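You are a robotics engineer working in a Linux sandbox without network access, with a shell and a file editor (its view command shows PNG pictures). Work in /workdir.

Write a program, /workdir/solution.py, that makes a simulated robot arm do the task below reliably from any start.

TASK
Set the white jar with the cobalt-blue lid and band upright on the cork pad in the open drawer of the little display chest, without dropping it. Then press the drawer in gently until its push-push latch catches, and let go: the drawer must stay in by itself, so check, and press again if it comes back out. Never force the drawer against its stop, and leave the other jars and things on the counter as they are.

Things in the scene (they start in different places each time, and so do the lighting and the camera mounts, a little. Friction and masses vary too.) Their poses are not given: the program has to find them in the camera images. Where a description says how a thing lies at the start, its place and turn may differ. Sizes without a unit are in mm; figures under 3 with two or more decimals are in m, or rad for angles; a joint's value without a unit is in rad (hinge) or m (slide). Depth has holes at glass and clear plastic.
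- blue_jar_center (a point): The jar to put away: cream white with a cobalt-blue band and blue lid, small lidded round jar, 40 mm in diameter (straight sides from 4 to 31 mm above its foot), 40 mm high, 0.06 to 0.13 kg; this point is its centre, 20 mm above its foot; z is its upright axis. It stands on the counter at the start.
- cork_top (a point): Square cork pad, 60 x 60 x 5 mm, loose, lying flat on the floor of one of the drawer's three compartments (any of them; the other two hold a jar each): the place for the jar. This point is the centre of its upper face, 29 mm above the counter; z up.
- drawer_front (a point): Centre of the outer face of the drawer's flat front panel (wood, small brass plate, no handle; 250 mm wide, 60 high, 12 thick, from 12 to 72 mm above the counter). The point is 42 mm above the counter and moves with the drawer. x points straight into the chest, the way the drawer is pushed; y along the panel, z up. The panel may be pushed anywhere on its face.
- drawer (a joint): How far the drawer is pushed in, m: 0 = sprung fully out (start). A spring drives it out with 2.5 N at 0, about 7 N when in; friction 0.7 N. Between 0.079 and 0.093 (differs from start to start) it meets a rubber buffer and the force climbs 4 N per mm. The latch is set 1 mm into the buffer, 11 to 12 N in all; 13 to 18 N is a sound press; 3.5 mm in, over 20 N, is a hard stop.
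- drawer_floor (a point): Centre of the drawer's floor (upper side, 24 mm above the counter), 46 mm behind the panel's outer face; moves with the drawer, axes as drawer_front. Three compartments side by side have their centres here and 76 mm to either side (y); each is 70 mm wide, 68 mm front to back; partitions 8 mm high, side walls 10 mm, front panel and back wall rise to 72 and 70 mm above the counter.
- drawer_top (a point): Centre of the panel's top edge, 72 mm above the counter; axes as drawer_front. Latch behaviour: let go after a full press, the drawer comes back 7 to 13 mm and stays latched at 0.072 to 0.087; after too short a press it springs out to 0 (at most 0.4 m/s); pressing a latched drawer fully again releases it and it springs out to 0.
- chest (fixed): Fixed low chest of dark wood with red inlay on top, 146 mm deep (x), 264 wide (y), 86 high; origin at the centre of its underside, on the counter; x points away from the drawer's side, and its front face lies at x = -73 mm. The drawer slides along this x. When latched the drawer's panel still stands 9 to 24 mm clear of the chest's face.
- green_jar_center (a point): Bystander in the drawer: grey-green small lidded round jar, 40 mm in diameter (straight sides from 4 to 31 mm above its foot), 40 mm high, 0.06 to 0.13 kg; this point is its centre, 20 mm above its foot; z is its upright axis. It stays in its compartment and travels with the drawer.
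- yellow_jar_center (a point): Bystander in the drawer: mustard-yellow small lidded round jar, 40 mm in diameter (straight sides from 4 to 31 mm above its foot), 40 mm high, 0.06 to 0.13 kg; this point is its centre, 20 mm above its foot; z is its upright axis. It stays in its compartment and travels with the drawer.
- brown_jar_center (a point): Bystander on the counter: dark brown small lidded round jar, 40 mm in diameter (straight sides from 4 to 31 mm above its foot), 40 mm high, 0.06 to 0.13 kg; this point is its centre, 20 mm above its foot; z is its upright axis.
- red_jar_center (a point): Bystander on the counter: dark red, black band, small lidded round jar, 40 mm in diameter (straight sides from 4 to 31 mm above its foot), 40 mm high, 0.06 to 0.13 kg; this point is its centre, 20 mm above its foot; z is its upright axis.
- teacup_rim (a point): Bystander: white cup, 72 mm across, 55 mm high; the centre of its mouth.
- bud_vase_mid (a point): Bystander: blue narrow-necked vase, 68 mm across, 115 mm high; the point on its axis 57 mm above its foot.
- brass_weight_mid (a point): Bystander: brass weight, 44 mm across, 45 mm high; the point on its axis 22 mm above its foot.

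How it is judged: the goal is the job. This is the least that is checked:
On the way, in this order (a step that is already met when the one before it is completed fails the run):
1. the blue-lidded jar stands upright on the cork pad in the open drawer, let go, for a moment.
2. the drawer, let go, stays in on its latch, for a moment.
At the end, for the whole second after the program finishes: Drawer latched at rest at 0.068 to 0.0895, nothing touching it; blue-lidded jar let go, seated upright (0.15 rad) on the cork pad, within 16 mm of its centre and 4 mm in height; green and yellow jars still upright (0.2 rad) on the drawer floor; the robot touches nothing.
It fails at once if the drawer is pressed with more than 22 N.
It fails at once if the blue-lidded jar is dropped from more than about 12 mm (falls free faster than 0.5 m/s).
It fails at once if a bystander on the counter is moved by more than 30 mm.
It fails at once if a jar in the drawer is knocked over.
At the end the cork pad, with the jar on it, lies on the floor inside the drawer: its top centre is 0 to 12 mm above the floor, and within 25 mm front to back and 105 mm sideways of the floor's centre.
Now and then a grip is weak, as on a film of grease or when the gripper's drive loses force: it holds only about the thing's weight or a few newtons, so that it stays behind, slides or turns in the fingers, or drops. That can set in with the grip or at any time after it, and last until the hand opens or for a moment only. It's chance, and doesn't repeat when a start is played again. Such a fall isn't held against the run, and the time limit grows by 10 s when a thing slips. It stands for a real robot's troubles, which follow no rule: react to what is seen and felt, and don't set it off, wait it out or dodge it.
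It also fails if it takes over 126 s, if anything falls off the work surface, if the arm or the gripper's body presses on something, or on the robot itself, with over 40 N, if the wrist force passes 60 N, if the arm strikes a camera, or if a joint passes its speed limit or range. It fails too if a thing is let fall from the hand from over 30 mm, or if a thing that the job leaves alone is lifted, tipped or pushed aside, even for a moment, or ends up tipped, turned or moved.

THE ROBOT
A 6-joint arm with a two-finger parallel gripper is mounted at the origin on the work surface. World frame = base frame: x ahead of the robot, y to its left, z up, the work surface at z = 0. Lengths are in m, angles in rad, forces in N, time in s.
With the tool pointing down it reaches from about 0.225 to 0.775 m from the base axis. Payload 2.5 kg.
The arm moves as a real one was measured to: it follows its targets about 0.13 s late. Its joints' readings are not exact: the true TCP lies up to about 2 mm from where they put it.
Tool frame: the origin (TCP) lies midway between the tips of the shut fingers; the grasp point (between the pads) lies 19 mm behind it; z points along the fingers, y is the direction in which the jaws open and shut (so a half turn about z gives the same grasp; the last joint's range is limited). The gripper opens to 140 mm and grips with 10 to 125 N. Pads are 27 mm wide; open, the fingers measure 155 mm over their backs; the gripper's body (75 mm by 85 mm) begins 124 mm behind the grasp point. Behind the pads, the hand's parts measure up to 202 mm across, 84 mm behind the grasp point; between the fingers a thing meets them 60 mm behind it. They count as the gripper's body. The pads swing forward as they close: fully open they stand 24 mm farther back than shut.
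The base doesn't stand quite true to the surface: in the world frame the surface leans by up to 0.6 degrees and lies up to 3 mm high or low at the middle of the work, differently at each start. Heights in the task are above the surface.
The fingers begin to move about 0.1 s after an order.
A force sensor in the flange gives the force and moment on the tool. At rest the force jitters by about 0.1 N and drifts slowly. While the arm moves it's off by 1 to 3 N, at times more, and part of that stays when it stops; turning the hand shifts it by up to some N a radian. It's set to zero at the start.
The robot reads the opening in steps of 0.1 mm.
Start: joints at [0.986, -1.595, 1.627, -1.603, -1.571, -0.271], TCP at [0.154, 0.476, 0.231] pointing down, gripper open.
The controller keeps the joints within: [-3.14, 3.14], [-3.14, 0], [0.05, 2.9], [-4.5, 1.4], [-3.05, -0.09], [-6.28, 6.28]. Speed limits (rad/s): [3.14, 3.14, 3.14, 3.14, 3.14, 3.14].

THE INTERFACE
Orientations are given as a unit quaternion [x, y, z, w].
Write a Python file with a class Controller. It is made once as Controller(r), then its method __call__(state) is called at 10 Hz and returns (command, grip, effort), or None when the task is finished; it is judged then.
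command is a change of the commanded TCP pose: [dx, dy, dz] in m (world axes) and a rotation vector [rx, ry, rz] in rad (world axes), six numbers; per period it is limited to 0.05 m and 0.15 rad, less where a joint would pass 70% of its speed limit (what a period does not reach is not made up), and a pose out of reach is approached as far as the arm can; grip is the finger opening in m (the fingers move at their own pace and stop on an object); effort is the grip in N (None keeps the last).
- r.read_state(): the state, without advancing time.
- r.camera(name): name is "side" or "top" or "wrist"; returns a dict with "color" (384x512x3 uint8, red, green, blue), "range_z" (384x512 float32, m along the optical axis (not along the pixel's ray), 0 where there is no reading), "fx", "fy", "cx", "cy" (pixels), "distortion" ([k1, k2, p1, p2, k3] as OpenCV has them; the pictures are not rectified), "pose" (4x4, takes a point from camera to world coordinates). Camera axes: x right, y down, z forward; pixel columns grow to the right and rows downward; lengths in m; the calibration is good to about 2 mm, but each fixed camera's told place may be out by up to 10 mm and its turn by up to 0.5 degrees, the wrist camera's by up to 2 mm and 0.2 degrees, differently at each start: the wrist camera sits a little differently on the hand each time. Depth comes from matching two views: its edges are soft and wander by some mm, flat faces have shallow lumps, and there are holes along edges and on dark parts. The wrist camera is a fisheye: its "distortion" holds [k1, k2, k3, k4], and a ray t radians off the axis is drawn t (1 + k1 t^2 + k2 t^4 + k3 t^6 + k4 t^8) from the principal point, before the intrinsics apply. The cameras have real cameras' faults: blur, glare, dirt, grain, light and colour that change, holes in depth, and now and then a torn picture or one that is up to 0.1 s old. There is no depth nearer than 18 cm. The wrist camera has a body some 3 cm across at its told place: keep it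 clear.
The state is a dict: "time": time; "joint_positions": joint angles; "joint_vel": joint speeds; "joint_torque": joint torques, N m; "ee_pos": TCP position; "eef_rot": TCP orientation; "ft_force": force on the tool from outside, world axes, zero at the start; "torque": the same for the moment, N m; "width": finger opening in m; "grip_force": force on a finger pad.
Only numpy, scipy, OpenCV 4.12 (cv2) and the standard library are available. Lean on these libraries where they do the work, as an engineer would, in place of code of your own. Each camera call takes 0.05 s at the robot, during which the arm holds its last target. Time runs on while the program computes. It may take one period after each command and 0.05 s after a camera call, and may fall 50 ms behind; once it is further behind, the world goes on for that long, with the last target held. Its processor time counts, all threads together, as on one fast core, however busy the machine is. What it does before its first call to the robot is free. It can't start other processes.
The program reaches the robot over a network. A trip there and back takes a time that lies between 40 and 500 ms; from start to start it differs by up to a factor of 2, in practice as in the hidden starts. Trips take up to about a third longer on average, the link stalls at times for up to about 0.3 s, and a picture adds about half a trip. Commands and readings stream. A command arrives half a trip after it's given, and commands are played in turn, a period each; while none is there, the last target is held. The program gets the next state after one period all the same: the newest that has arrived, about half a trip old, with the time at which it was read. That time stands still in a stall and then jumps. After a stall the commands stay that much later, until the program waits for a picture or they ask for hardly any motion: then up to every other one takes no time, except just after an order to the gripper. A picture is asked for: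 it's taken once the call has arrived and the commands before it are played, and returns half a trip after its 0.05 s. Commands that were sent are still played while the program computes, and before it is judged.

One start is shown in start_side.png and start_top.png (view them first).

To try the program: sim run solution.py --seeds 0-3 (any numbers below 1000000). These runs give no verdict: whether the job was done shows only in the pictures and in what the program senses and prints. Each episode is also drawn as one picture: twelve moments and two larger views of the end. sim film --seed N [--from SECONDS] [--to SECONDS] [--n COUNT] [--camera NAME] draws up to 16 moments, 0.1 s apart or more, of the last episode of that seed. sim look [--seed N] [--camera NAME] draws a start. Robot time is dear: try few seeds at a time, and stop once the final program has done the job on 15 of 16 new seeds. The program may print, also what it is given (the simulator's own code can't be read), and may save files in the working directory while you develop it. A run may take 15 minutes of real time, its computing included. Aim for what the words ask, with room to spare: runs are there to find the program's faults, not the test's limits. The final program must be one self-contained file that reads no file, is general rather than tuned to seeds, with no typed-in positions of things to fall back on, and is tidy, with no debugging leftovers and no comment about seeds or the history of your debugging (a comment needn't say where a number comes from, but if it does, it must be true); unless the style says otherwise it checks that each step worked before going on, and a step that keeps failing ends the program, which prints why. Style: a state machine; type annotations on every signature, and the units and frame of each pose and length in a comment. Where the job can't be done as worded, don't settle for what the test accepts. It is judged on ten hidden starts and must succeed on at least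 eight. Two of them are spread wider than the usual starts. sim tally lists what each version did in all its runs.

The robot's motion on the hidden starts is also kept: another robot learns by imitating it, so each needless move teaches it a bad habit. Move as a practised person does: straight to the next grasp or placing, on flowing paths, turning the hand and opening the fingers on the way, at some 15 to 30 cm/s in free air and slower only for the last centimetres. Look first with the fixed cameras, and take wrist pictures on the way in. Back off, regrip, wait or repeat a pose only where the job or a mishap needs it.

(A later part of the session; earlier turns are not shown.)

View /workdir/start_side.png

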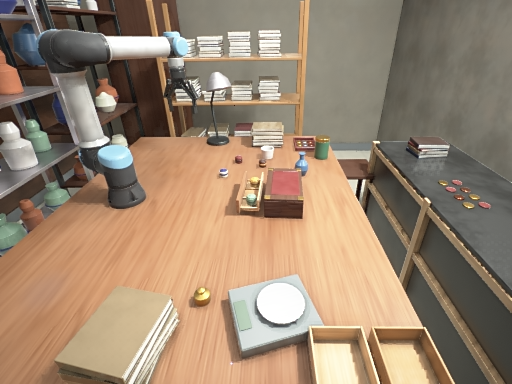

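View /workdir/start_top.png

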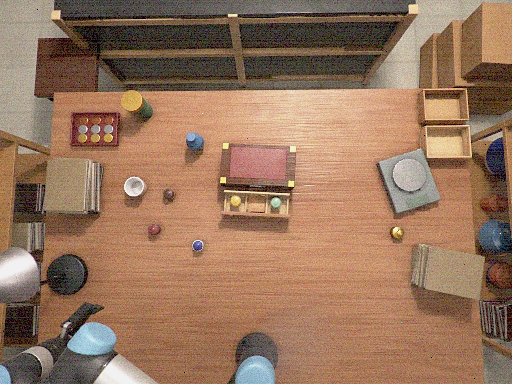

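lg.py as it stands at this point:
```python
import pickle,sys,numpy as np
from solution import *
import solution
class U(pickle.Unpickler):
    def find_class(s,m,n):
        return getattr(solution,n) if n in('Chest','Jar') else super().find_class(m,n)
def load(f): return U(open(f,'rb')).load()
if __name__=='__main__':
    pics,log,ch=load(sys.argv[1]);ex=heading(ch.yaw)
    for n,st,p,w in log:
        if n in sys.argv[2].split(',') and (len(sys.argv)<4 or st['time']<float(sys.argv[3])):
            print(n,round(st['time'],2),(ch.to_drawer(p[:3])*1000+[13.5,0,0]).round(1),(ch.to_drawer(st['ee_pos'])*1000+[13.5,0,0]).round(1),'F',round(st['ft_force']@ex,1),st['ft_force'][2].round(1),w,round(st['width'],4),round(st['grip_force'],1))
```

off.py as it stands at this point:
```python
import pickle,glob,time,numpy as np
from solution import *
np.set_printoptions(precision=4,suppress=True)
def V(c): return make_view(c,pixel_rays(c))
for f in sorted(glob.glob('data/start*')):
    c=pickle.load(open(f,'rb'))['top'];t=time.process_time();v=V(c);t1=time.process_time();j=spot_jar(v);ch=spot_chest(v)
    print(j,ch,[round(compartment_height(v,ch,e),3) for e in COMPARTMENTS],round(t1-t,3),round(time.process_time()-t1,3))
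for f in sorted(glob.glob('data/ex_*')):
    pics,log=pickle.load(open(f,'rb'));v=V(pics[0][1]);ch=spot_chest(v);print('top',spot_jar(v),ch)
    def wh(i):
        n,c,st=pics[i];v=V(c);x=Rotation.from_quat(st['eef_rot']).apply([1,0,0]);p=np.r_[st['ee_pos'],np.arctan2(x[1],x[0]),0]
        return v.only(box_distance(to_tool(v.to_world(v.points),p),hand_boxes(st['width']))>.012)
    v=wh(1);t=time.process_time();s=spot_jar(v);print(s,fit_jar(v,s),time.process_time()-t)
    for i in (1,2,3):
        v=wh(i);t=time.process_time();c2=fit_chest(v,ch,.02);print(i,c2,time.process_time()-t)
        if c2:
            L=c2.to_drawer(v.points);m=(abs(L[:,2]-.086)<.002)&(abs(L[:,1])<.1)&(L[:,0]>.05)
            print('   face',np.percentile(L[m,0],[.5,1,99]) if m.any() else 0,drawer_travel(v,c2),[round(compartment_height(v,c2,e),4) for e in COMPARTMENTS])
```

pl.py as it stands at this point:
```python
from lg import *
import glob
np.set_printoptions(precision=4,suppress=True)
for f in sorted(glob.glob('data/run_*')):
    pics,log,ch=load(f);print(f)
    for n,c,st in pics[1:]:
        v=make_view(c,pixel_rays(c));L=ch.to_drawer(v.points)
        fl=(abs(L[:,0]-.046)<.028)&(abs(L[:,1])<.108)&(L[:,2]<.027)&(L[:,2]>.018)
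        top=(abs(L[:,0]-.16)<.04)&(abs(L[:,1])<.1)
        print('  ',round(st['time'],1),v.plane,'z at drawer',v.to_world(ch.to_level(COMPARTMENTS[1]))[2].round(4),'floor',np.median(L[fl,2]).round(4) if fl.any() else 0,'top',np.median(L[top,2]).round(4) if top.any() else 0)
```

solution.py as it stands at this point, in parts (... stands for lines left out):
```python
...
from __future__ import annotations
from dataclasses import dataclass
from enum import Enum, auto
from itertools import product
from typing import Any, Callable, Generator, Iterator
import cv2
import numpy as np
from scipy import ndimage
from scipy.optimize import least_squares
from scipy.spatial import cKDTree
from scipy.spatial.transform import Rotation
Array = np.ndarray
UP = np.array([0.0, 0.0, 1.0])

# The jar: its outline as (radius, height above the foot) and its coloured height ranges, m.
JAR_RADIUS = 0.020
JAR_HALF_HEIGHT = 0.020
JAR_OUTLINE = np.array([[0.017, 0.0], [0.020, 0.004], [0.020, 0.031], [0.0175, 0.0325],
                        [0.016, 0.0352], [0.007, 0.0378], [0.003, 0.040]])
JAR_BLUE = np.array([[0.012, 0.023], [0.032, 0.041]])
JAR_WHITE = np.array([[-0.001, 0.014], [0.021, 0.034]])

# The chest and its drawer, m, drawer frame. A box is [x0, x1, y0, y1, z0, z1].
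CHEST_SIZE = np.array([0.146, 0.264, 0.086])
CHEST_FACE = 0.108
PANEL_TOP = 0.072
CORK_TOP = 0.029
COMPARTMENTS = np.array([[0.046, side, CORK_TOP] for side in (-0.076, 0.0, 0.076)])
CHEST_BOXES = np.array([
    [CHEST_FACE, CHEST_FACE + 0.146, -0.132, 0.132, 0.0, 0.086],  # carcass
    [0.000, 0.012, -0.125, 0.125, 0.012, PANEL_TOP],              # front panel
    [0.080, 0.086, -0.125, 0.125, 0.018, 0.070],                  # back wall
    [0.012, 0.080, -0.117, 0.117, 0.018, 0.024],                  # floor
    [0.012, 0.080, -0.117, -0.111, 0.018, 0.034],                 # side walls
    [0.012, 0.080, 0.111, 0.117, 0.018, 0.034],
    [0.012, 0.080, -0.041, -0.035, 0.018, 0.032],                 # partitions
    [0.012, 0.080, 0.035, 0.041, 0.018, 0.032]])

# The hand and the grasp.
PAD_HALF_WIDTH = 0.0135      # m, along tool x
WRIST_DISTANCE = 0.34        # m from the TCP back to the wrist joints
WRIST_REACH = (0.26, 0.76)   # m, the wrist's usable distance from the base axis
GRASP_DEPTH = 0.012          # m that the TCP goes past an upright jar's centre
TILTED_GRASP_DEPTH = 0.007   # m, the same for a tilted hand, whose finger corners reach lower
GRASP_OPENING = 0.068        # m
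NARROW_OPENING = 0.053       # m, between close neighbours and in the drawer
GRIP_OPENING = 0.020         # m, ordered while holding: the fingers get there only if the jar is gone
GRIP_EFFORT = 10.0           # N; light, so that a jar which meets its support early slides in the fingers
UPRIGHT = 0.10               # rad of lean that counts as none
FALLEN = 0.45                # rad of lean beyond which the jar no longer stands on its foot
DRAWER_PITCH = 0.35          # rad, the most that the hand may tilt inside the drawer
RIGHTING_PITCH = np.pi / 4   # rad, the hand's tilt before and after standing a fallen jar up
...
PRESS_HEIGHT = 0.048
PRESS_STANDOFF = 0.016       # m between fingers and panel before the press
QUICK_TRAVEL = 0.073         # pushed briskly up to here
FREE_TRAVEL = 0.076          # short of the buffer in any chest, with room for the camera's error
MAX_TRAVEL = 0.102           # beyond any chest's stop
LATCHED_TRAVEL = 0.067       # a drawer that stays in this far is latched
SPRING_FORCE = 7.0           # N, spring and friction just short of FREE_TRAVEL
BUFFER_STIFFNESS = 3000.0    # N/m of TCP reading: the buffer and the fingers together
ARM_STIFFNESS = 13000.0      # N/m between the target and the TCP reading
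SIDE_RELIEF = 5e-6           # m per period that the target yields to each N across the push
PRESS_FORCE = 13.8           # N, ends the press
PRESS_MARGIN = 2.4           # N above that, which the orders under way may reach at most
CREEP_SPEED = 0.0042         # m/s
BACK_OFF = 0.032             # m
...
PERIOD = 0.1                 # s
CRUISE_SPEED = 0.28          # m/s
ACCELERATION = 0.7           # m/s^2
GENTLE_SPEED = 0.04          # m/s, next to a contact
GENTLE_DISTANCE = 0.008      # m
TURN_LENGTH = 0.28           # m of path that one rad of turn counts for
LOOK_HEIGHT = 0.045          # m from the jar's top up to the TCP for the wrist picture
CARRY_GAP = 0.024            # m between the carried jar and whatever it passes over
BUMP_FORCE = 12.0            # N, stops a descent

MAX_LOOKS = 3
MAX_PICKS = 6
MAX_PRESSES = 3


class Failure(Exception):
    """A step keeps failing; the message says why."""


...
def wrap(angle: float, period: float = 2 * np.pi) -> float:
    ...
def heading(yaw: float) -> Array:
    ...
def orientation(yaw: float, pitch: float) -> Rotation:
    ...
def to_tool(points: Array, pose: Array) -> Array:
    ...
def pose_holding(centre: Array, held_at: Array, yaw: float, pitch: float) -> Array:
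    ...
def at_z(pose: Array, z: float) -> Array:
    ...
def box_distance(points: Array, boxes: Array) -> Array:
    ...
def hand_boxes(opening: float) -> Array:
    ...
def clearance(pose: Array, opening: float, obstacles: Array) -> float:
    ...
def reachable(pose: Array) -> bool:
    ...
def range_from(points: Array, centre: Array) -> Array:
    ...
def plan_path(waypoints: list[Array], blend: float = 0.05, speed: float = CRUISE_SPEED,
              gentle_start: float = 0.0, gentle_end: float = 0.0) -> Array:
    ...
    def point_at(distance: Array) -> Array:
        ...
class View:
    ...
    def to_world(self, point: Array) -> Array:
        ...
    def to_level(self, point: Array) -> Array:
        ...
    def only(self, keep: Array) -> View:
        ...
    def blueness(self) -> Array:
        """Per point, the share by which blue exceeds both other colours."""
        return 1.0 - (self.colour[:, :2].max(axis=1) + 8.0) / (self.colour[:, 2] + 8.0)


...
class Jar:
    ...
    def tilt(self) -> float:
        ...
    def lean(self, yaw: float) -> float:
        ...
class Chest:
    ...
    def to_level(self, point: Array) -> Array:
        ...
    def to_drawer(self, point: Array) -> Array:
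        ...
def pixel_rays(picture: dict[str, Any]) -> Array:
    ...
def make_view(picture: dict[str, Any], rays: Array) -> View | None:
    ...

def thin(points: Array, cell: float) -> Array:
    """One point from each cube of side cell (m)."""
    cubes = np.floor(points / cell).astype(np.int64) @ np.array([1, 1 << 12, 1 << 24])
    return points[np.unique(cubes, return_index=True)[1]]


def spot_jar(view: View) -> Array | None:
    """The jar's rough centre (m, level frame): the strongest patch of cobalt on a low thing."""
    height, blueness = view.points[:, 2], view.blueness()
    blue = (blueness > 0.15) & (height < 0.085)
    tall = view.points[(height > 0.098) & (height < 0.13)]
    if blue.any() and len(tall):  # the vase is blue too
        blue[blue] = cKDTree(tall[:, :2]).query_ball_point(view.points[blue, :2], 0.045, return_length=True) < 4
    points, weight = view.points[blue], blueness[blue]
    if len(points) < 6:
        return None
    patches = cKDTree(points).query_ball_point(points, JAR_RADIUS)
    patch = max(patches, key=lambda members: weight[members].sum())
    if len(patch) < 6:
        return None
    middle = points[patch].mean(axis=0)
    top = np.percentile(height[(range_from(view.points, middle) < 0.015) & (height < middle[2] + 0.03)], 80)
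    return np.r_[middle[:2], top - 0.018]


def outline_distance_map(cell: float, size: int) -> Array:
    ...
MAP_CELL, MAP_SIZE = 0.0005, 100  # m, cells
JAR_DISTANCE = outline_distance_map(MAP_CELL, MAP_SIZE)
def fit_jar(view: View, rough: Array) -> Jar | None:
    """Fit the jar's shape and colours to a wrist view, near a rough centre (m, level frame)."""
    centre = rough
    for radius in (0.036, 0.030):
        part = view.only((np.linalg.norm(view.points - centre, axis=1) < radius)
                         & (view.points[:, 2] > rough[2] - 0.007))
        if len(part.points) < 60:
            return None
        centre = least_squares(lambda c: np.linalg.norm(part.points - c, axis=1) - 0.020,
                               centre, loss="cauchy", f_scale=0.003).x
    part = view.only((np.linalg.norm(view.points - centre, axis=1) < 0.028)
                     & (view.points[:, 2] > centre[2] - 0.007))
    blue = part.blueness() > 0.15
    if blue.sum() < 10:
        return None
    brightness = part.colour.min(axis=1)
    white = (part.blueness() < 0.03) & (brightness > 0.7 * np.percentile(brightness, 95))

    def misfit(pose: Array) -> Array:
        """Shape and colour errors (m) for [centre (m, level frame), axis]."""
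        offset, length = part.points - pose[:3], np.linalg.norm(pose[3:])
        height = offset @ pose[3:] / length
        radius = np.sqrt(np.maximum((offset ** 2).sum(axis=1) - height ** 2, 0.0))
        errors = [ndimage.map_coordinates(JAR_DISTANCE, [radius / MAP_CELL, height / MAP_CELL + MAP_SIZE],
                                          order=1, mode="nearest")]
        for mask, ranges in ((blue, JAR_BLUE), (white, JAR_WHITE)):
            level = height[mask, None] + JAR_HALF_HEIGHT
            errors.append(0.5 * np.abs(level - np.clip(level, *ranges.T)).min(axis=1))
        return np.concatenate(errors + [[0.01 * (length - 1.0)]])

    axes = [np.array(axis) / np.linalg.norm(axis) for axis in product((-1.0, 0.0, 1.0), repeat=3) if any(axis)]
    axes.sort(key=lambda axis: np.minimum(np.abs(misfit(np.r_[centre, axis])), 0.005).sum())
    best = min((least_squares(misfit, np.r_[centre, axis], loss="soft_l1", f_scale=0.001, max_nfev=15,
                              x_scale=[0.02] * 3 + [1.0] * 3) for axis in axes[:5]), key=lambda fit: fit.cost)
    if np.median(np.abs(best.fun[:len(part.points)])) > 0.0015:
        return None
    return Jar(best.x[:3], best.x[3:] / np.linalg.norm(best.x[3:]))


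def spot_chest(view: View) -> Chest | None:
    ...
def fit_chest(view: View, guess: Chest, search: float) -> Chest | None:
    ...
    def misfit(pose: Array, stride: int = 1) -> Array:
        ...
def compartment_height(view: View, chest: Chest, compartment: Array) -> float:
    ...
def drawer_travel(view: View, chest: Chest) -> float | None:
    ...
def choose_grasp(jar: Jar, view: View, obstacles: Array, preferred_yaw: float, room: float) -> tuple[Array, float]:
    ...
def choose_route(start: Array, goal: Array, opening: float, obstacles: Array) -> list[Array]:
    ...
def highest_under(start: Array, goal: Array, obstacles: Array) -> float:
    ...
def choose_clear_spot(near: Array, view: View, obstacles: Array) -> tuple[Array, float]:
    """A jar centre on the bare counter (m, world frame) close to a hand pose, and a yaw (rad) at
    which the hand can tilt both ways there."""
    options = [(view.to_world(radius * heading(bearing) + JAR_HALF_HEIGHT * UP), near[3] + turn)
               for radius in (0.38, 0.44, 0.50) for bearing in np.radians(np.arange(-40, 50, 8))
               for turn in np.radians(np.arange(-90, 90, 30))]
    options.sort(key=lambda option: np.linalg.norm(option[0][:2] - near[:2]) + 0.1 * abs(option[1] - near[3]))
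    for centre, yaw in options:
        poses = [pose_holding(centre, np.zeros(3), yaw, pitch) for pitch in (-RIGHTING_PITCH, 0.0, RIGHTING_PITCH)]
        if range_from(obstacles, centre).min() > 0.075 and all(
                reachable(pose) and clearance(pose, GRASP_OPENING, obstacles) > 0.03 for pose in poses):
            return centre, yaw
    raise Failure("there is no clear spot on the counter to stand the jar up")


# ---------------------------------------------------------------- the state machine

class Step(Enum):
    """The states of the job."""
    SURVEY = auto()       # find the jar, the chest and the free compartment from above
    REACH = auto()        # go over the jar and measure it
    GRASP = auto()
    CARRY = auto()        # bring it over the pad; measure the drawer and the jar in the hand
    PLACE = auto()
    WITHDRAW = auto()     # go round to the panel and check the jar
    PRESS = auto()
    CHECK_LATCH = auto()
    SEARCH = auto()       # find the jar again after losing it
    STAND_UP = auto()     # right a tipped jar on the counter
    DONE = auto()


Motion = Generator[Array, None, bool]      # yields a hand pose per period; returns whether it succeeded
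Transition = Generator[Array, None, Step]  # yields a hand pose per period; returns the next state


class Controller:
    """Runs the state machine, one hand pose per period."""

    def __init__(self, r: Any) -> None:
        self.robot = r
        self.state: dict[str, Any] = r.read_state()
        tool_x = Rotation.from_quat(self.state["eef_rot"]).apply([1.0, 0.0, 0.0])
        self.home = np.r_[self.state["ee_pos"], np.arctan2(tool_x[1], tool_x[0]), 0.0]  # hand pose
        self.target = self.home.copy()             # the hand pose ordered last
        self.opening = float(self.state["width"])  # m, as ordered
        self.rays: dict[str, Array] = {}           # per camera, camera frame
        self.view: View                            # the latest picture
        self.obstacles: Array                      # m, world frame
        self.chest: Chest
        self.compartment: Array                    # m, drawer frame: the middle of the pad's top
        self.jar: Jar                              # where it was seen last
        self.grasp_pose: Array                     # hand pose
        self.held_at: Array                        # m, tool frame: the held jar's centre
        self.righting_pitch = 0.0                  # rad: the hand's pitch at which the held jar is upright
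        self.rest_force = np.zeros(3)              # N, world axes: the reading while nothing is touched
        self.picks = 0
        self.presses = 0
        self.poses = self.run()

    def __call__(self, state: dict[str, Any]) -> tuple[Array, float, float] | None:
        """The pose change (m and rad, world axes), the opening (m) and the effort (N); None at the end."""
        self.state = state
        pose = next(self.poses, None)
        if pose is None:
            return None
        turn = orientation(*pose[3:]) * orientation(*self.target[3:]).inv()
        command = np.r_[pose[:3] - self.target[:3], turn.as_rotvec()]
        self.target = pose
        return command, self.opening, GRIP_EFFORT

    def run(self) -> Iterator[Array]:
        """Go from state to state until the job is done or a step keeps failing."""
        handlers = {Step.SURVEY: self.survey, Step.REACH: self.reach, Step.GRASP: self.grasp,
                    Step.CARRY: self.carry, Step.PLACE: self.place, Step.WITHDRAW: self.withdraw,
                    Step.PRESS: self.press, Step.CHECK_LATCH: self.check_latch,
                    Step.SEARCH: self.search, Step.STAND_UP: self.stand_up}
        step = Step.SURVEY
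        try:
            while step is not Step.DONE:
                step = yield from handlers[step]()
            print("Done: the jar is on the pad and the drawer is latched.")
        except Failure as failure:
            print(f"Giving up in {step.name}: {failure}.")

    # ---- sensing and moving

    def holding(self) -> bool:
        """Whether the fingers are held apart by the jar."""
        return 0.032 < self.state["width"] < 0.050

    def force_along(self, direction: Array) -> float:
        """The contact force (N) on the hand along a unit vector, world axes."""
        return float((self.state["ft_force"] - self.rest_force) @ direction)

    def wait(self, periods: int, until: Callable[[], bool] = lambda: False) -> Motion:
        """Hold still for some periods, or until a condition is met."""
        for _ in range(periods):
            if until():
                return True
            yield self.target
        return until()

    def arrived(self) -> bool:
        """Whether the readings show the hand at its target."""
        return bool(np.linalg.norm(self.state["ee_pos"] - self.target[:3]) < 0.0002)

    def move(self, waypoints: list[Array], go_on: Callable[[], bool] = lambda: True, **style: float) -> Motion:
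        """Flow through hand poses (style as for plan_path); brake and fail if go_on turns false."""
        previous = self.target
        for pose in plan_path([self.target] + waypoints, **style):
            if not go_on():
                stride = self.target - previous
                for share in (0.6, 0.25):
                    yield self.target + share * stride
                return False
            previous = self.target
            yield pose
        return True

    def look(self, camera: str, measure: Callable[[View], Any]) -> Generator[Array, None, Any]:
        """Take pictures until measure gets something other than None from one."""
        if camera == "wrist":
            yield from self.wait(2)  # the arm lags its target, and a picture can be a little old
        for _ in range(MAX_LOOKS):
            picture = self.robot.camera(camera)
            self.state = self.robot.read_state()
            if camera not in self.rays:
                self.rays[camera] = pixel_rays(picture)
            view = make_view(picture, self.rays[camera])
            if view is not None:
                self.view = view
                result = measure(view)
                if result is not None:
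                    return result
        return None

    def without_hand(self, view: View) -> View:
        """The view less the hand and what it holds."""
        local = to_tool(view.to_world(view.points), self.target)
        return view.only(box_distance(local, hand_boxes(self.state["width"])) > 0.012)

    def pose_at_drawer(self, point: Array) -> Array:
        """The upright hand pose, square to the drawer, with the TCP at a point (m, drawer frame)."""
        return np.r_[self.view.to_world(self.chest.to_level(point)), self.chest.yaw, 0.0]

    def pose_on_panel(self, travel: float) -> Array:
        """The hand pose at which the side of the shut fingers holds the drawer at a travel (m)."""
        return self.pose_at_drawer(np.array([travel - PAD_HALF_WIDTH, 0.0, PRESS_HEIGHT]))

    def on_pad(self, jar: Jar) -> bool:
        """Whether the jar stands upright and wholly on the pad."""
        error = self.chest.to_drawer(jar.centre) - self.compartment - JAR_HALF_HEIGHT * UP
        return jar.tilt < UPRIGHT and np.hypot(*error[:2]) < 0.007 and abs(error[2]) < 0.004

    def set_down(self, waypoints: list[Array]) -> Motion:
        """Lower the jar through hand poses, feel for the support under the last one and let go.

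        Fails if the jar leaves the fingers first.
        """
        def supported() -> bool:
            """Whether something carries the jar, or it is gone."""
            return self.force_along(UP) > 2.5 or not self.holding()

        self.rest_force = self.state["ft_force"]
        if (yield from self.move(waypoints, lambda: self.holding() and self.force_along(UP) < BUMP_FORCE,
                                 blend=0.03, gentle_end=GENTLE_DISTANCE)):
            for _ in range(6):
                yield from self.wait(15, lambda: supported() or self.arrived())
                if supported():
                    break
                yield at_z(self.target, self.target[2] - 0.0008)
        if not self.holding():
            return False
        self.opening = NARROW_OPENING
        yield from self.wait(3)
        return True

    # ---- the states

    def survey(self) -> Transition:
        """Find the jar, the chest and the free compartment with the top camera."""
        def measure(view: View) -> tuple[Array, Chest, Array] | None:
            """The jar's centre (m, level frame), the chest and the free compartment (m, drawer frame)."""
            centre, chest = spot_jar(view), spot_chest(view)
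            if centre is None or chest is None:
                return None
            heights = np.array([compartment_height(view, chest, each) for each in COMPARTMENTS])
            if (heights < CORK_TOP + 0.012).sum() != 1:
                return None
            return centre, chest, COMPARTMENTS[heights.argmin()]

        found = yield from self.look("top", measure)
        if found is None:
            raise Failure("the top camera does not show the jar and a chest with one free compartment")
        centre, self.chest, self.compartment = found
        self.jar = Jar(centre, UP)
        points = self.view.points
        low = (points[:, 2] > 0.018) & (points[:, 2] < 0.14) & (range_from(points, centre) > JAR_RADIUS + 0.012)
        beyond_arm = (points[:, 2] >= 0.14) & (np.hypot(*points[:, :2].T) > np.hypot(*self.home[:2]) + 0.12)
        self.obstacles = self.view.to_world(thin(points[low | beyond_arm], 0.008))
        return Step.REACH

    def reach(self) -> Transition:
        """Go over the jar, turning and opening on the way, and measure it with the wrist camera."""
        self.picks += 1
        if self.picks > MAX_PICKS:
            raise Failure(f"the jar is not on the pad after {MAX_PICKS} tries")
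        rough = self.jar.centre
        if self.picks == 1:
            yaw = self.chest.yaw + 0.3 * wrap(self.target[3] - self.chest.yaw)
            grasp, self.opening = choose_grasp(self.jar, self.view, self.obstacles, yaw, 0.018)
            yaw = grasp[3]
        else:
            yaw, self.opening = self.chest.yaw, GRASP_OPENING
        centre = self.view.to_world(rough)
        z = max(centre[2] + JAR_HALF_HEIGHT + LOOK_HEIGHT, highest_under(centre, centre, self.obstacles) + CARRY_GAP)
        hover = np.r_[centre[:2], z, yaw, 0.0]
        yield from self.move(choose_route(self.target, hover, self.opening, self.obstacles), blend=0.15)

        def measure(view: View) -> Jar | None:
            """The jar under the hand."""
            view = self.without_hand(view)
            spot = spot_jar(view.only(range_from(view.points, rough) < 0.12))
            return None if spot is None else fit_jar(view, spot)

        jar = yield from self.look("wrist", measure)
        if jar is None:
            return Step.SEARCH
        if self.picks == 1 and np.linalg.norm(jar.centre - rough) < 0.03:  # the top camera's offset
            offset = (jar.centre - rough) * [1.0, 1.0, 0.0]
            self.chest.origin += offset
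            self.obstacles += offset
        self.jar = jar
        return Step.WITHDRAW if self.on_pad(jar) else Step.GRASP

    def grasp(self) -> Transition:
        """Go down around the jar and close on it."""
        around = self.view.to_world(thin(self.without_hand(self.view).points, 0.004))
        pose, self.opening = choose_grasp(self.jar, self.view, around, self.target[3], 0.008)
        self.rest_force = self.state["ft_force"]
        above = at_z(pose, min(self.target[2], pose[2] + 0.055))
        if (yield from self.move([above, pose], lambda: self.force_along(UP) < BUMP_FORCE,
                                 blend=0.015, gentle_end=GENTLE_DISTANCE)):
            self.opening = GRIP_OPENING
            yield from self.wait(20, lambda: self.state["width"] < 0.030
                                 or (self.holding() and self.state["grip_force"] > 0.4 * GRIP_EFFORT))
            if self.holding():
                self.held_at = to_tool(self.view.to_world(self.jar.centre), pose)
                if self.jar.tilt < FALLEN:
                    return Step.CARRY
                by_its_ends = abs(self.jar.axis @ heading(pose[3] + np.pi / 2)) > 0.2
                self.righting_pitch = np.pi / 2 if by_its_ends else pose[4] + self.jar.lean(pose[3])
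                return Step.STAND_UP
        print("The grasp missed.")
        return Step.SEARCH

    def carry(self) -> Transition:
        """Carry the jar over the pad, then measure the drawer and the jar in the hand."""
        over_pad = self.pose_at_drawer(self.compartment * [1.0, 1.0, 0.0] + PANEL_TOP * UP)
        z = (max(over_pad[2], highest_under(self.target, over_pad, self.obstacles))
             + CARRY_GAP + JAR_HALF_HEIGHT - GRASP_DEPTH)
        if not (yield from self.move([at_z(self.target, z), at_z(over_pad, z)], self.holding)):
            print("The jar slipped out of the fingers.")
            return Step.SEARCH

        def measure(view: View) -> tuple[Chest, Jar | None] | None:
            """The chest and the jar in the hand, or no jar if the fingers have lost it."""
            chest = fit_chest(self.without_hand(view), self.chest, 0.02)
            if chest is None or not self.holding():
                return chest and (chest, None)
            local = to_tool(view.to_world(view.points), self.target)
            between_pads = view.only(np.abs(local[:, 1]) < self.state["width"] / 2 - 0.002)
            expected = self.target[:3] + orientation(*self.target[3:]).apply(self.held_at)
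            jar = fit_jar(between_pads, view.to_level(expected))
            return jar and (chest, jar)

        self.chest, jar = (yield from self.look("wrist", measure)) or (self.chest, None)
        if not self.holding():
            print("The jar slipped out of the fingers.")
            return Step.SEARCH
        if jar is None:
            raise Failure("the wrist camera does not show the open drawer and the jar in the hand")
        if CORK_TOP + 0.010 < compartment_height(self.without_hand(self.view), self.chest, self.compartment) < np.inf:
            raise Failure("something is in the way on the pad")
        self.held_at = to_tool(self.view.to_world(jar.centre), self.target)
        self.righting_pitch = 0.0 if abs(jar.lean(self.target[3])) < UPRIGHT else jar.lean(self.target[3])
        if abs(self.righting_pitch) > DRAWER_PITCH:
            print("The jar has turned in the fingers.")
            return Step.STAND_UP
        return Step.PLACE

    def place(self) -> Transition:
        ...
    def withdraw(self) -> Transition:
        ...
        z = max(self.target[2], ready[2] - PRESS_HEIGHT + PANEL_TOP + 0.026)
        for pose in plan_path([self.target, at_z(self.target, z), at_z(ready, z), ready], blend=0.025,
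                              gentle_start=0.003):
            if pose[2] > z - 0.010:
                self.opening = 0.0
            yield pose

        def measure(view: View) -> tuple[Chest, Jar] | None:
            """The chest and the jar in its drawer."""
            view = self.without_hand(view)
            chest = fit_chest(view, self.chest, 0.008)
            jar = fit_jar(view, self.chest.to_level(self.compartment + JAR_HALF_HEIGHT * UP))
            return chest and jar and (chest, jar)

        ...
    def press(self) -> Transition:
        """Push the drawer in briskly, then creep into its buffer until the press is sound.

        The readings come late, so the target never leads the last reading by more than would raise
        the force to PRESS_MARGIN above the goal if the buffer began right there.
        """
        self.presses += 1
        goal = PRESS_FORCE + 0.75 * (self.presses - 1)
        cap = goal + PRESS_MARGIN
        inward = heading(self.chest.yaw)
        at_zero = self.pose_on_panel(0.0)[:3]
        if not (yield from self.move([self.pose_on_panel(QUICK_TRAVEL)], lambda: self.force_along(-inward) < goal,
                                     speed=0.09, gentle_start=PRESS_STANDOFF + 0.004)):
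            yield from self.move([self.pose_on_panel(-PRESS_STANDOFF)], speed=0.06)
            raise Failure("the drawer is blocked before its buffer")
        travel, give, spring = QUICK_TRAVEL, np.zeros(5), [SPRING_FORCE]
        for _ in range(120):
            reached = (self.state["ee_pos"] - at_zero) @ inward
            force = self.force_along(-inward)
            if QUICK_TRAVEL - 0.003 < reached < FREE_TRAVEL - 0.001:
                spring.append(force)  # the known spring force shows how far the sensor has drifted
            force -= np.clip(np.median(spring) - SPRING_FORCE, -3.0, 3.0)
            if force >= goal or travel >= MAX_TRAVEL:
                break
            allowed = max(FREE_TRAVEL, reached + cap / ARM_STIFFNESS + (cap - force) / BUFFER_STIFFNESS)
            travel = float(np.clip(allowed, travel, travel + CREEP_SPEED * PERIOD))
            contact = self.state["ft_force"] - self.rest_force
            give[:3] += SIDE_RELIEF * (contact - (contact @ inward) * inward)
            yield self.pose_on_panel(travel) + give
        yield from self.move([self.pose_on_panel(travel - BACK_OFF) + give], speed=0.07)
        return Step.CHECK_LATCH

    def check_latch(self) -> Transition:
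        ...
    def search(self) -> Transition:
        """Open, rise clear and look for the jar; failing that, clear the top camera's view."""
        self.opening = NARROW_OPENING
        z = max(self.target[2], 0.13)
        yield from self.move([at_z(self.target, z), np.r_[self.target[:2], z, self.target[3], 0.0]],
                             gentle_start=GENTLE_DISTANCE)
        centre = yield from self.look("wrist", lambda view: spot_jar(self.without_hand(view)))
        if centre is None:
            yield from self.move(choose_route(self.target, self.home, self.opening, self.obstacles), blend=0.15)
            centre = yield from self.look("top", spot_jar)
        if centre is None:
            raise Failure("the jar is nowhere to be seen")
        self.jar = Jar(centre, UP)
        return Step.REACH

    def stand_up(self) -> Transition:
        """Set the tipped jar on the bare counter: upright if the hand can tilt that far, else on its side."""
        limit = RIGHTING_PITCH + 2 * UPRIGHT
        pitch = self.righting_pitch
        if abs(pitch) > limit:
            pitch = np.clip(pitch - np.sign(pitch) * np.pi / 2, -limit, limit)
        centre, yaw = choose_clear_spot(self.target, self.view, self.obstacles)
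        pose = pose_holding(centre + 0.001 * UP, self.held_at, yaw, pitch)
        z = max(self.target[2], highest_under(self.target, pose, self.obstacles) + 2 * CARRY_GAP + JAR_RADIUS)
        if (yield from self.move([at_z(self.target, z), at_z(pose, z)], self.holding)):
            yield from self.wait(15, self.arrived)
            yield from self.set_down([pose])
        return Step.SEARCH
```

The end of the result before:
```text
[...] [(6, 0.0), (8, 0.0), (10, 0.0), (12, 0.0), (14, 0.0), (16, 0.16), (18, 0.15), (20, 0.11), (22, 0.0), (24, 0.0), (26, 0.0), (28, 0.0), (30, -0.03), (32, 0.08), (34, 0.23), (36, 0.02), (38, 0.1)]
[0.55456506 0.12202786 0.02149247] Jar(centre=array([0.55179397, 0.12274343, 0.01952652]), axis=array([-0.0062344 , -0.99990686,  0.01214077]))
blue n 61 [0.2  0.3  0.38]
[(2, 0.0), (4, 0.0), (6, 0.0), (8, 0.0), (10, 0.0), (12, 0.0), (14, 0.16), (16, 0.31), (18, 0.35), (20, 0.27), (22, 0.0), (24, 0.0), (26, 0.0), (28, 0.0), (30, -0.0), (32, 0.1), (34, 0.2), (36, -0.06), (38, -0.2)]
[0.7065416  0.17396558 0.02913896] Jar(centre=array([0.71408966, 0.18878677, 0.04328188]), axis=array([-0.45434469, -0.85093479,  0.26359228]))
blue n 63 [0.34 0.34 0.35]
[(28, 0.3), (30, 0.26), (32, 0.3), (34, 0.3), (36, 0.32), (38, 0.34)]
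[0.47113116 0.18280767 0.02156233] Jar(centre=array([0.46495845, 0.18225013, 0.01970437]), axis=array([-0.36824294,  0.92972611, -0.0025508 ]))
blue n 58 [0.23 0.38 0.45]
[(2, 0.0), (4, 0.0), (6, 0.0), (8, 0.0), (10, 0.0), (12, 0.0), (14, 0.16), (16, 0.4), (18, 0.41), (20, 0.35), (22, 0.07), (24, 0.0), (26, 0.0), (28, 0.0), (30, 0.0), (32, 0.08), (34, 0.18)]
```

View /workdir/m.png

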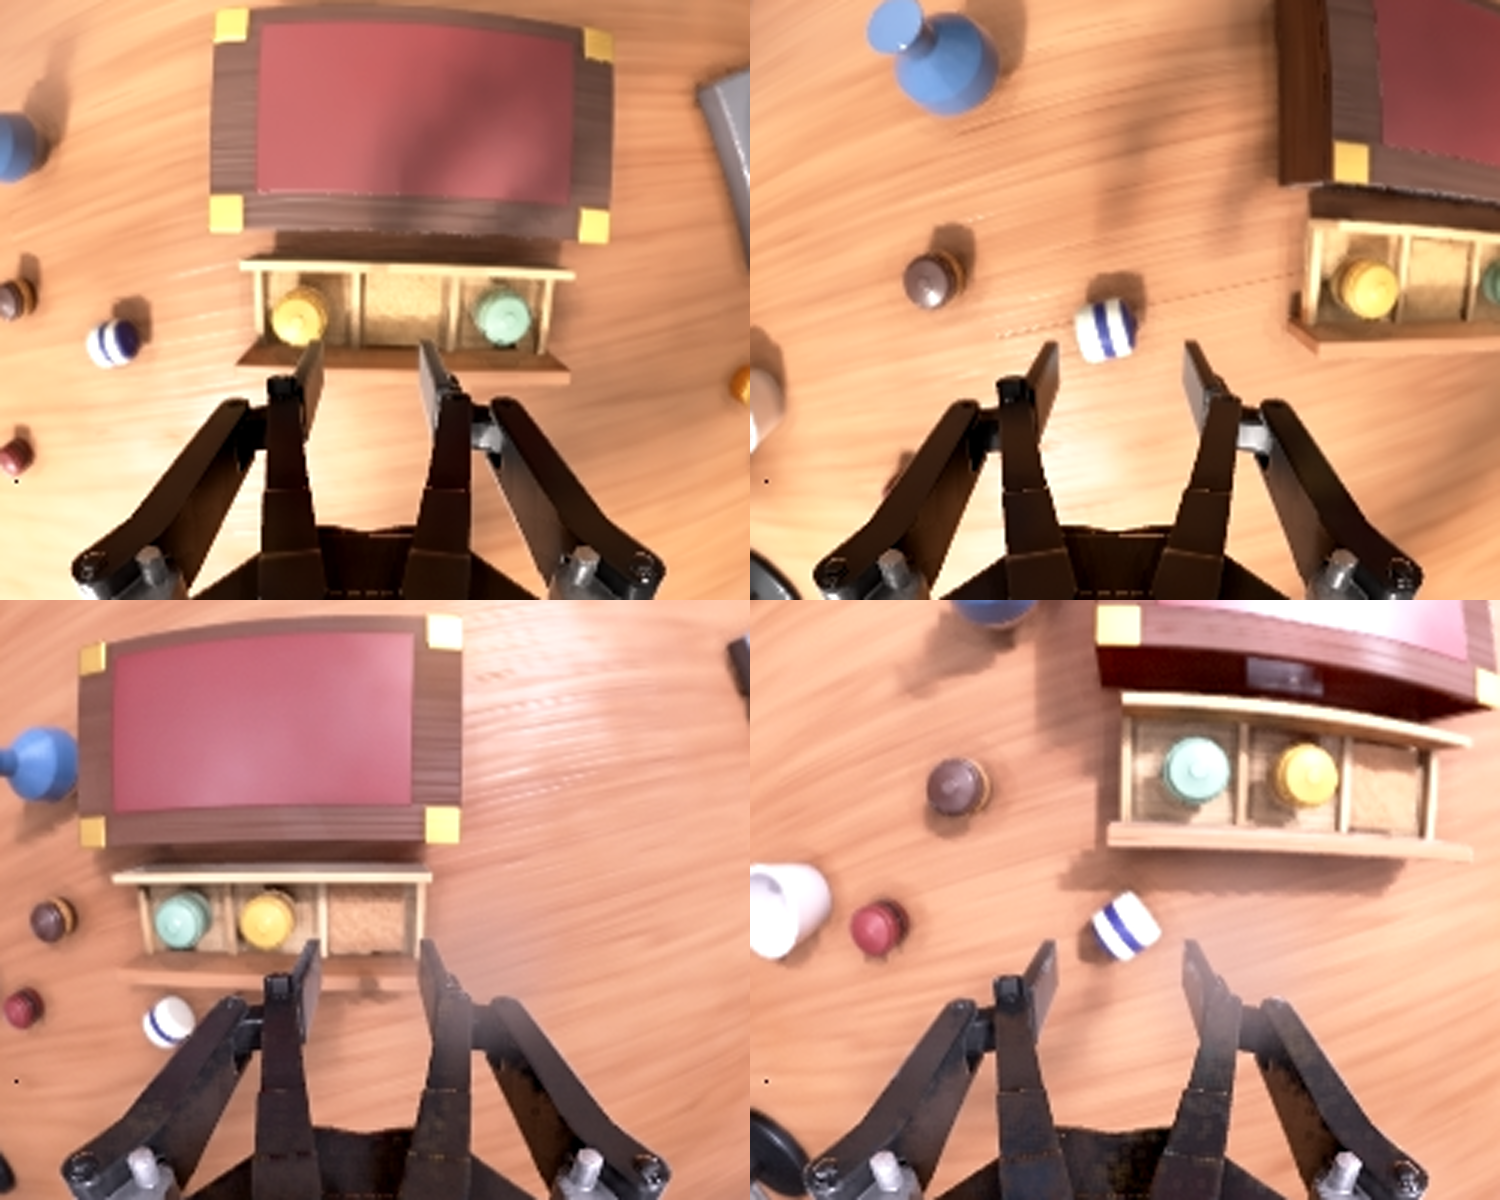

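```bash
cd /workdir; cat > ed.py <<'E'
s=open('solution.py').read()
def rep(a,b):
    global s
    assert s.count(a)==1,(s.count(a),a)
    s=s.replace(a,b)
def between(a,b,new):
    global s
    i=s.index(a);j=s.index(b,i);s=s[:i]+new+s[j:]
rep("WRIST_REACH = (0.26, 0.76)   #","WRIST_REACH = (0.27, 0.775)  #")
rep("JAR_BLUE = np.array([[0.012, 0.023], [0.032, 0.041]])\nJAR_WHITE = np.array([[-0.001, 0.014], [0.021, 0.034]])",
    "JAR_BLUE = np.array([[0.013, 0.022], [0.032, 0.041]])\nJAR_WHITE = np.array([[-0.001, 0.015], [0.020, 0.034]])")
rep('''        """Per point, the share by which blue exceeds both other colours."""
        return 1.0 - (self.colour[:, :2].max(axis=1) + 8.0) / (self.colour[:, 2] + 8.0)
''','''        """Per point, how cobalt it is: the share by which blue stands out, less for a greenish blue."""
        red, green, blue = self.colour.T
        return (blue - np.maximum(red, green + 0.7 * (green - red))) / (blue + 8.0)
''')
between("def spot_jar","    tall = view",'''def spot_jar(view: View, near: Array | None = None) -> Array | None:
    """The jar's rough centre (m, level frame): the strongest patch of cobalt on a low thing,
    anywhere or only around the point near (m, level frame)."""
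    height, blueness = view.points[:, 2], view.blueness()
    blue = (blueness > 0.11) & (height < 0.085)
    if near is not None:
        blue &= range_from(view.points, near) < 0.12
''')
between("    blue = part.blueness() > 0.15","    def misfit(pose: Array) -> Array:",'''    if len(part.points) < 60:
        return None
    blueness, brightness = part.blueness(), part.colour.min(axis=1)
    blue = blueness > 0.13
    white = (blueness < 0.02) & (brightness > 0.7 * np.percentile(brightness, 95))

''')
rep('''        found = yield from self.look("top", measure)
        if found is None:
            raise Failure("the top camera does not show the jar and a chest with one free compartment")
''','''        found = (yield from self.look("top", measure)) or (yield from self.look("side", measure))
        if found is None:
            raise Failure("the fixed cameras do not show the jar and a chest with one free compartment")
''')
rep("the free compartment with the top camera.","the free compartment with a fixed camera.")
rep("yaw, self.opening = self.chest.yaw, GRASP_OPENING","yaw = np.clip(self.target[3], self.chest.yaw - 0.4, self.chest.yaw + 0.4)\n            self.opening = GRASP_OPENING")
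rep("spot_jar(view.only(range_from(view.points, rough) < 0.12))","spot_jar(view, rough)")
rep("# the top camera's offset","# the fixed camera's offset")
rep('''            yield from self.wait(20, lambda: self.state["width"] < 0.030
                                 or (self.holding() and self.state["grip_force"] > 0.4 * GRIP_EFFORT))
''','''            yield from self.wait(20, lambda: self.state["width"] < 0.030
                                 or (self.holding() and self.state["grip_force"] > 0.5))
''')
between("        def measure(view: View) -> tuple[Chest, Jar | None] | None:","        self.held_at = to_tool(self.view.to_world(jar.centre), self.target)",'''        chest = yield from self.look("wrist", lambda view: fit_chest(self.without_hand(view), self.chest, 0.02))
        if not self.holding():
            print("The jar slipped out of the fingers.")
            return Step.SEARCH
        if chest is None:
            raise Failure("the wrist camera does not show the open drawer")
        self.chest = chest
        if CORK_TOP + 0.010 < compartment_height(self.without_hand(self.view), chest, self.compartment) < np.inf:
            raise Failure("something is in the way on the pad")
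        across = to_tool(self.view.to_world(self.view.points), self.target)[:, 1]
        as_grasped = self.view.to_level(self.target[:3] + orientation(*self.target[3:]).apply(self.held_at))
        jar = fit_jar(self.view.only(np.abs(across) < self.state["width"] / 2 - 0.002), as_grasped)
        if jar is None:  # felt but not seen: the check after placing will tell
            jar = Jar(as_grasped, UP)
''')
between("        def measure(view: View) -> tuple[Chest, Jar] | None:","        self.rest_force = self.state[\"ft_force\"]\n        return Step.PRESS",'''        seat = self.chest.to_level(self.compartment + JAR_HALF_HEIGHT * UP)
        jar = yield from self.look("wrist", lambda view: fit_jar(self.without_hand(view), seat))
        self.chest = fit_chest(self.without_hand(self.view), self.chest, 0.008) or self.chest
        if jar is None or not self.on_pad(jar):
            print("The jar does not stand on the pad.")
            return Step.SEARCH
''')
rep('''        self.opening = NARROW_OPENING
        z = max(self.target[2], 0.13)
        yield from self.move([at_z(self.target, z), np.r_[self.target[:2], z, self.target[3], 0.0]],
                             gentle_start=GENTLE_DISTANCE)
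''','''        yield from self.rise()
''')
rep('''    # ---- the states
''','''    def rise(self) -> Motion:
        """Open and go straight up above everything low, then point the hand down."""
        self.opening = NARROW_OPENING
        raised = at_z(self.target, max(self.target[2], CLEAR_HEIGHT))
        return (yield from self.move([raised, np.r_[raised[:4], 0.0]], gentle_start=GENTLE_DISTANCE))

    # ---- the states
''')
rep("BUMP_FORCE = 12.0 ","CLEAR_HEIGHT = 0.13          # m, world z of the TCP above all the low things\nBUMP_FORCE = 12.0 ")
rep('''        if (yield from self.move([at_z(self.target, z), at_z(pose, z)], self.holding)):
            yield from self.wait(15, self.arrived)
            yield from self.set_down([pose])
        return Step.SEARCH
''','''        if (yield from self.move([at_z(self.target, z), at_z(pose, z)], self.holding)):
            yield from self.wait(15, self.arrived)  # turning the hand shifts the force reading
            if (yield from self.set_down([pose])):
                self.jar = Jar(self.view.to_level(centre), UP)
                yield from self.rise()
                return Step.REACH
        print("The jar slipped out of the fingers.")
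        return Step.SEARCH
''')
rep("MAX_PRESSES = 3","MAX_PRESSES = 4")
rep("0.75 * (self.presses - 1)","0.5 * (self.presses - 1)")
open('solution.py','w').write(s)
E
python3 ed.py; cat > off2.py <<'E'
from lg import *
import glob
np.set_printoptions(precision=3,suppress=True)
for f in sorted(glob.glob('data/start*')):
    d=pickle.load(open(f,'rb'))
    for n in('top','side'):
        v=make_view(d[n],pixel_rays(d[n]));j=spot_jar(v);ch=spot_chest(v)
        print(n,j,ch and (ch.origin,round(ch.yaw,2),np.array([compartment_height(v,ch,e) for e in COMPARTMENTS])))
seen=set()
for f in sorted(glob.glob('data/run_*')):
    pics,log,ch=load(f);c=pics[0][1];key=round(c['pose'][0,3],5)
    if key in seen: continue
    seen.add(key)
    v=make_view(c,pixel_rays(c));j=spot_jar(v);ch=spot_chest(v);m=range_from(v.points,j)<.02
    P=v.points;tall=P[(P[:,2]>.14)&(np.hypot(*P[:,:2].T)>.62)]
    path=np.array([p for n,st,p,w in log if n=='reach']);a=path[0,:2];b=path[min(28,len(path)-1),:2];u=(b-a)/np.linalg.norm(b-a)
    print(j,(v.blueness()[m]>.11).sum(),np.percentile(v.blueness()[m],75).round(2),ch.origin,round(ch.yaw,2),np.array([compartment_height(v,ch,e) for e in COMPARTMENTS]),'lamp gap',round(min(clearance(p,.068,tall) for p in path),3),'bow',abs((path[:28,:2]-a)@[-u[1],u[0]]).max().round(3))
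E
python3 off2.py
cat > t7.py <<'E'
_cg=choose_grasp; N=[0]
def choose_grasp(jar,view,obs,yaw,room):
    p,o=_cg(jar,view,obs,yaw,room);N[0]+=1
    if N[0]==2: p=pose_holding(view.to_world(jar.centre),-UP*.004,p[3],PITCH)
    return p,o
_su=_Base.stand_up
def _stand(s):
    if MODE and s.picks==1:
        c=s.pose_at_drawer(s.compartment+UP*(.027 if MODE==1 else .045))[:3]
        p=pose_holding(c,s.held_at,s.chest.yaw+(MODE-1)*np.pi/2,0.)
        yield from s.move([at_z(p,s.target[2]),p],blend=.005);yield from s.wait(3);s.opening=.046;yield from s.wait(5)
        yield from s.move([at_z(p,.13)]);return Step.SEARCH
    return (yield from _su(s))
_Base.stand_up=_stand
Controller.hook=lambda s,out: None if s.name=='press' else out
E
(cat solution.py devtail.py; echo "PITCH=.6;MODE=0"; cat t7.py) > dev.py; sim run dev.py --seeds 2
(cat solution.py devtail.py; echo "PITCH=1.05;MODE=1"; cat t7.py) > dev.py; sim run dev.py --seeds 5
(cat solution.py devtail.py; echo "PITCH=1.05;MODE=2"; cat t7.py) > dev.py; sim run dev.py --seeds 10
```

```text
top [0.43  0.435 0.021] (array([ 0.481, -0.208,  0.   ]), np.float64(0.06), array([0.055, 0.051, 0.03 ]))
side None (array([ 0.483, -0.199,  0.   ]), np.float64(0.04), array([0.052, 0.053, 0.031]))
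top [0.468 0.306 0.021] (array([ 0.422, -0.087,  0.   ]), np.float64(-0.04), array([0.054, 0.031, 0.046]))
side None (array([ 0.418, -0.099,  0.   ]), np.float64(-0.01), array([0.053, 0.032, 0.046]))
top [0.489 0.392 0.021] (array([ 0.529, -0.028,  0.   ]), np.float64(0.27), array([0.055, 0.029, 0.056]))
side None (array([ 0.538, -0.055,  0.   ]), np.float64(0.26), array([0.05 , 0.035, 0.052]))
top [0.5   0.196 0.02 ] (array([ 0.442, -0.077,  0.   ]), np.float64(0.23), array([0.05 , 0.031, 0.052]))
side None (array([ 0.446, -0.094,  0.   ]), np.float64(0.25), array([0.048, 0.032, 0.046]))
top [0.551 0.267 0.023] (array([ 0.466, -0.174,  0.   ]), np.float64(-0.09), array([0.055, 0.031, 0.055]))
side None (array([ 0.463, -0.186,  0.   ]), np.float64(-0.08), array([0.053, 0.03 , 0.051]))
top [0.569 0.316 0.022] (array([ 0.446, -0.329,  0.   ]), np.float64(0.19), array([0.056, 0.031, 0.054]))
side None (array([ 0.449, -0.322,  0.   ]), np.float64(0.17), array([0.05 , 0.029, 0.046]))
[0.43  0.435 0.021] 60 0.33 [ 0.481 -0.208  0.   ] 0.06 [0.055 0.051 0.03 ] lamp gap 0.048 bow 0.027
[0.489 0.34  0.022] 63 0.21 [ 0.419 -0.123  0.   ] -0.28 [0.053 0.03  0.051] lamp gap 0.051 bow 0.231
[0.456 0.193 0.021] 57 0.32 [ 0.538 -0.059  0.   ] 0.21 [0.052 0.057 0.029] lamp gap 0.09 bow 0.034
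[0.569 0.316 0.022] 57 0.32 [ 0.446 -0.329  0.   ] 0.19 [0.056 0.031 0.054] lamp gap 0.051 bow 0.0
[0.498 0.239 0.024] 63 0.36 [ 0.517 -0.195  0.   ] 0.17 [0.053 0.03  0.053] lamp gap 0.077 bow 0.046
[0.451 0.323 0.018] 54 0.19 [ 0.515 -0.168  0.   ] -0.14 [0.055 0.031 0.057] lamp gap 0.068 bow 0.173
[0.5   0.196 0.02 ] 56 0.34 [ 0.442 -0.077  0.   ] 0.23 [0.05  0.031 0.052] lamp gap 0.087 bow 0.0
[0.468 0.306 0.021] 64 0.34 [ 0.422 -0.087  0.   ] -0.04 [0.054 0.031 0.046] lamp gap 0.067 bow 0.0
[0.483 0.259 0.022] 66 0.35 [ 0.42  -0.142  0.   ] -0.08 [0.055 0.031 0.056] lamp gap 0.072 bow 0.189
[0.565 0.315 0.017] 14 0.36 [ 0.493 -0.127  0.   ] -0.22 [0.055 0.03  0.056] lamp gap 0.058 bow 0.256
[0.418 0.152 0.02 ] 64 0.35 [ 0.526 -0.023  0.   ] -0.16 [0.031 0.056 0.053] lamp gap 0.081 bow 0.019
[0.435 0.451 0.022] 55 0.37 [ 0.479 -0.037  0.   ] -0.2 [0.031 0.055 0.053] lamp gap 0.057 bow 0.23
[0.467 0.196 0.021] 67 0.35 [0.494 0.055 0.   ] -0.26 [0.03  0.054 0.053] lamp gap 0.087 bow 0.092
[0.548 0.32  0.023] 53 0.26 [ 0.429 -0.301  0.   ] 0.17 [0.057 0.053 0.031] lamp gap 0.065 bow 0.271
[0.489 0.392 0.021] 68 0.33 [ 0.529 -0.028  0.   ] 0.27 [0.055 0.029 0.056] lamp gap 0.074 bow 0.028
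[0.551 0.267 0.023] 66 0.31 [ 0.466 -0.174  0.   ] -0.09 [0.055 0.031 0.055] lamp gap 0.068 bow 0.0
seed 2: ran (33.74 s, 0.87 s of it while the program computed)
  peaks (forces smoothed over 0.04 s; joint_speed as a share of its limit): {'wrist_N': 11.87, 'joint_speed': 0.53}
  printed:
    0.0 survey -> REACH 
    0.5 reach -> GRASP [0.4572 0.3057 0.0196] [-0.02 -0.01  1.  ] yaw 0.35
    4.0 grasp -> CARRY held [-0.  0. -4.] pitch 0.00 w 0.0386 f 14.0
    The jar has turned in the fingers.
    6.6 carry -> STAND_UP held [-1.4  0.1 -3.8] pitch 0.59 w 0.0386 f 13.9
    10.2 stand_up -> REACH 
    19.2 reach -> GRASP [0.2552 0.2825 0.0197] [ 0.   -0.02  1.  ] yaw -0.04
    21.1 grasp -> CARRY held [ -0.   0. -12.] pitch 0.59 w 0.0389 f 12.9
    23.0 carry -> PLACE held [ -0.1   0.5 -11.7] pitch 0.00 w 0.0389 f 12.6
    26.6 place -> WITHDRAW 
       pad error [ 0.6 -0.3 -0.4] [ 0.01 -0.    1.  ]
    29.5 withdraw -> PRESS 
    /workdir/data/run_25630858.pkl
seed 2 drawn, picture: /workdir/pics/film_30_2.png
1 run
seed 5: ran (54.6 s, 1.15 s of it while the program computed)
  peaks (forces smoothed over 0.04 s; joint_speed as a share of its limit): {'wrist_N': 13.27, 'joint_speed': 0.7}
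  printed:
    0.0 survey -> REACH 
    0.5 reach -> GRASP [0.5512 0.2688 0.0198] [-0.  0.  1.] yaw 0.31
    4.1 grasp -> CARRY held [ 0.  0. -4.] pitch 0.00 w 0.0387 f 13.9
    The jar has turned in the fingers.
    7.1 carry -> STAND_UP held [ 0.8  0.7 -6.2] pitch 1.04 w 0.0389 f 13.7
    10.9 stand_up -> SEARCH 
    13.6 search -> REACH 
    14.6 reach -> GRASP [ 0.5271 -0.1835  0.0485] [ 0.99 -0.12  0.01] yaw -0.08
    16.2 grasp -> STAND_UP held [  0.   0. -12.] pitch 1.56 w 0.0395 f 1.2
    18.1 stand_up -> REACH 
    26.9 reach -> GRASP [ 0.3805 -0.0026  0.0196] [0.6  0.8  0.02] yaw 0.32
    29.1 grasp -> STAND_UP held [ 0.  0. -7.] pitch 0.77 w 0.0387 f 15.2
    32.1 stand_up -> REACH 
    41.3 reach -> GRASP [ 0.3821 -0.0005  0.0197] [-0.03 -0.    1.  ] yaw 0.32
    43.5 grasp -> CARRY held [  0.   0. -12.] pitch 0.77 w 0.0393 f 11.1
    45.6 carry -> PLACE held [ -0.3   0.6 -11.8] pitch 0.00 w 0.0393 f 10.9
    48.4 place -> WITHDRAW 
       pad error [ 0.4 -0.2 -0.4] [-0.01 -0.    1.  ]
    50.5 withdraw -> PRESS 
    /workdir/data/run_997272742.pkl
seed 5 drawn, picture: /workdir/pics/film_31_5.png
1 run
seed 10: ran (70.62 s, 1.12 s of it while the program computed)
  peaks (forces smoothed over 0.04 s; joint_speed as a share of its limit): {'wrist_N': 7.88, 'joint_speed': 0.67}
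  printed:
    0.0 survey -> REACH 
    0.6 reach -> GRASP [0.5616 0.3037 0.0198] [-0.03 -0.01  1.  ] yaw 0.23
    4.3 grasp -> CARRY held [ 0. -0. -4.] pitch 0.00 w 0.0390 f 12.4
    The jar has turned in the fingers.
    7.5 carry -> STAND_UP held [ 0.1 -1.6 -3.5] pitch 1.05 w 0.0390 f 12.4
    11.5 stand_up -> SEARCH 
    15.8 search -> REACH 
    16.9 reach -> SEARCH [0.7389 0.1609 0.059 ] [0. 0. 1.] yaw 0.19
    22.1 search -> REACH 
    29.2 reach -> GRASP [ 0.5419 -0.1168  0.0489] [0.23 0.97 0.01] yaw 0.19
    33.7 grasp -> STAND_UP held [ -0.   0. -12.] pitch 1.57 w 0.0411 f 1.9
    36.0 stand_up -> REACH 
    43.7 reach -> GRASP [0.4809 0.1398 0.0197] [0.23 0.97 0.  ] yaw -0.12
    45.4 grasp -> STAND_UP held [ 0. -0. -7.] pitch 0.78 w 0.0387 f 14.7
    49.2 stand_up -> REACH 
    56.2 reach -> GRASP [0.4787 0.1386 0.0199] [0.01 0.02 1.  ] yaw 0.19
    59.1 grasp -> CARRY held [ -0.   0. -12.] pitch 0.78 w 0.0389 f 13.0
    61.1 carry -> PLACE held [ -0.2  -1.5 -12. ] pitch 0.00 w 0.0389 f 13.0
    64.3 place -> WITHDRAW 
       pad error [ 0.6 -0.2 -0.1] [ 0.01 -0.01  1.  ]
    66.3 withdraw -> PRESS 
    /workdir/data/run_671731048.pkl
seed 10 drawn, picture: /workdir/pics/film_32_10.png
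1 run
```

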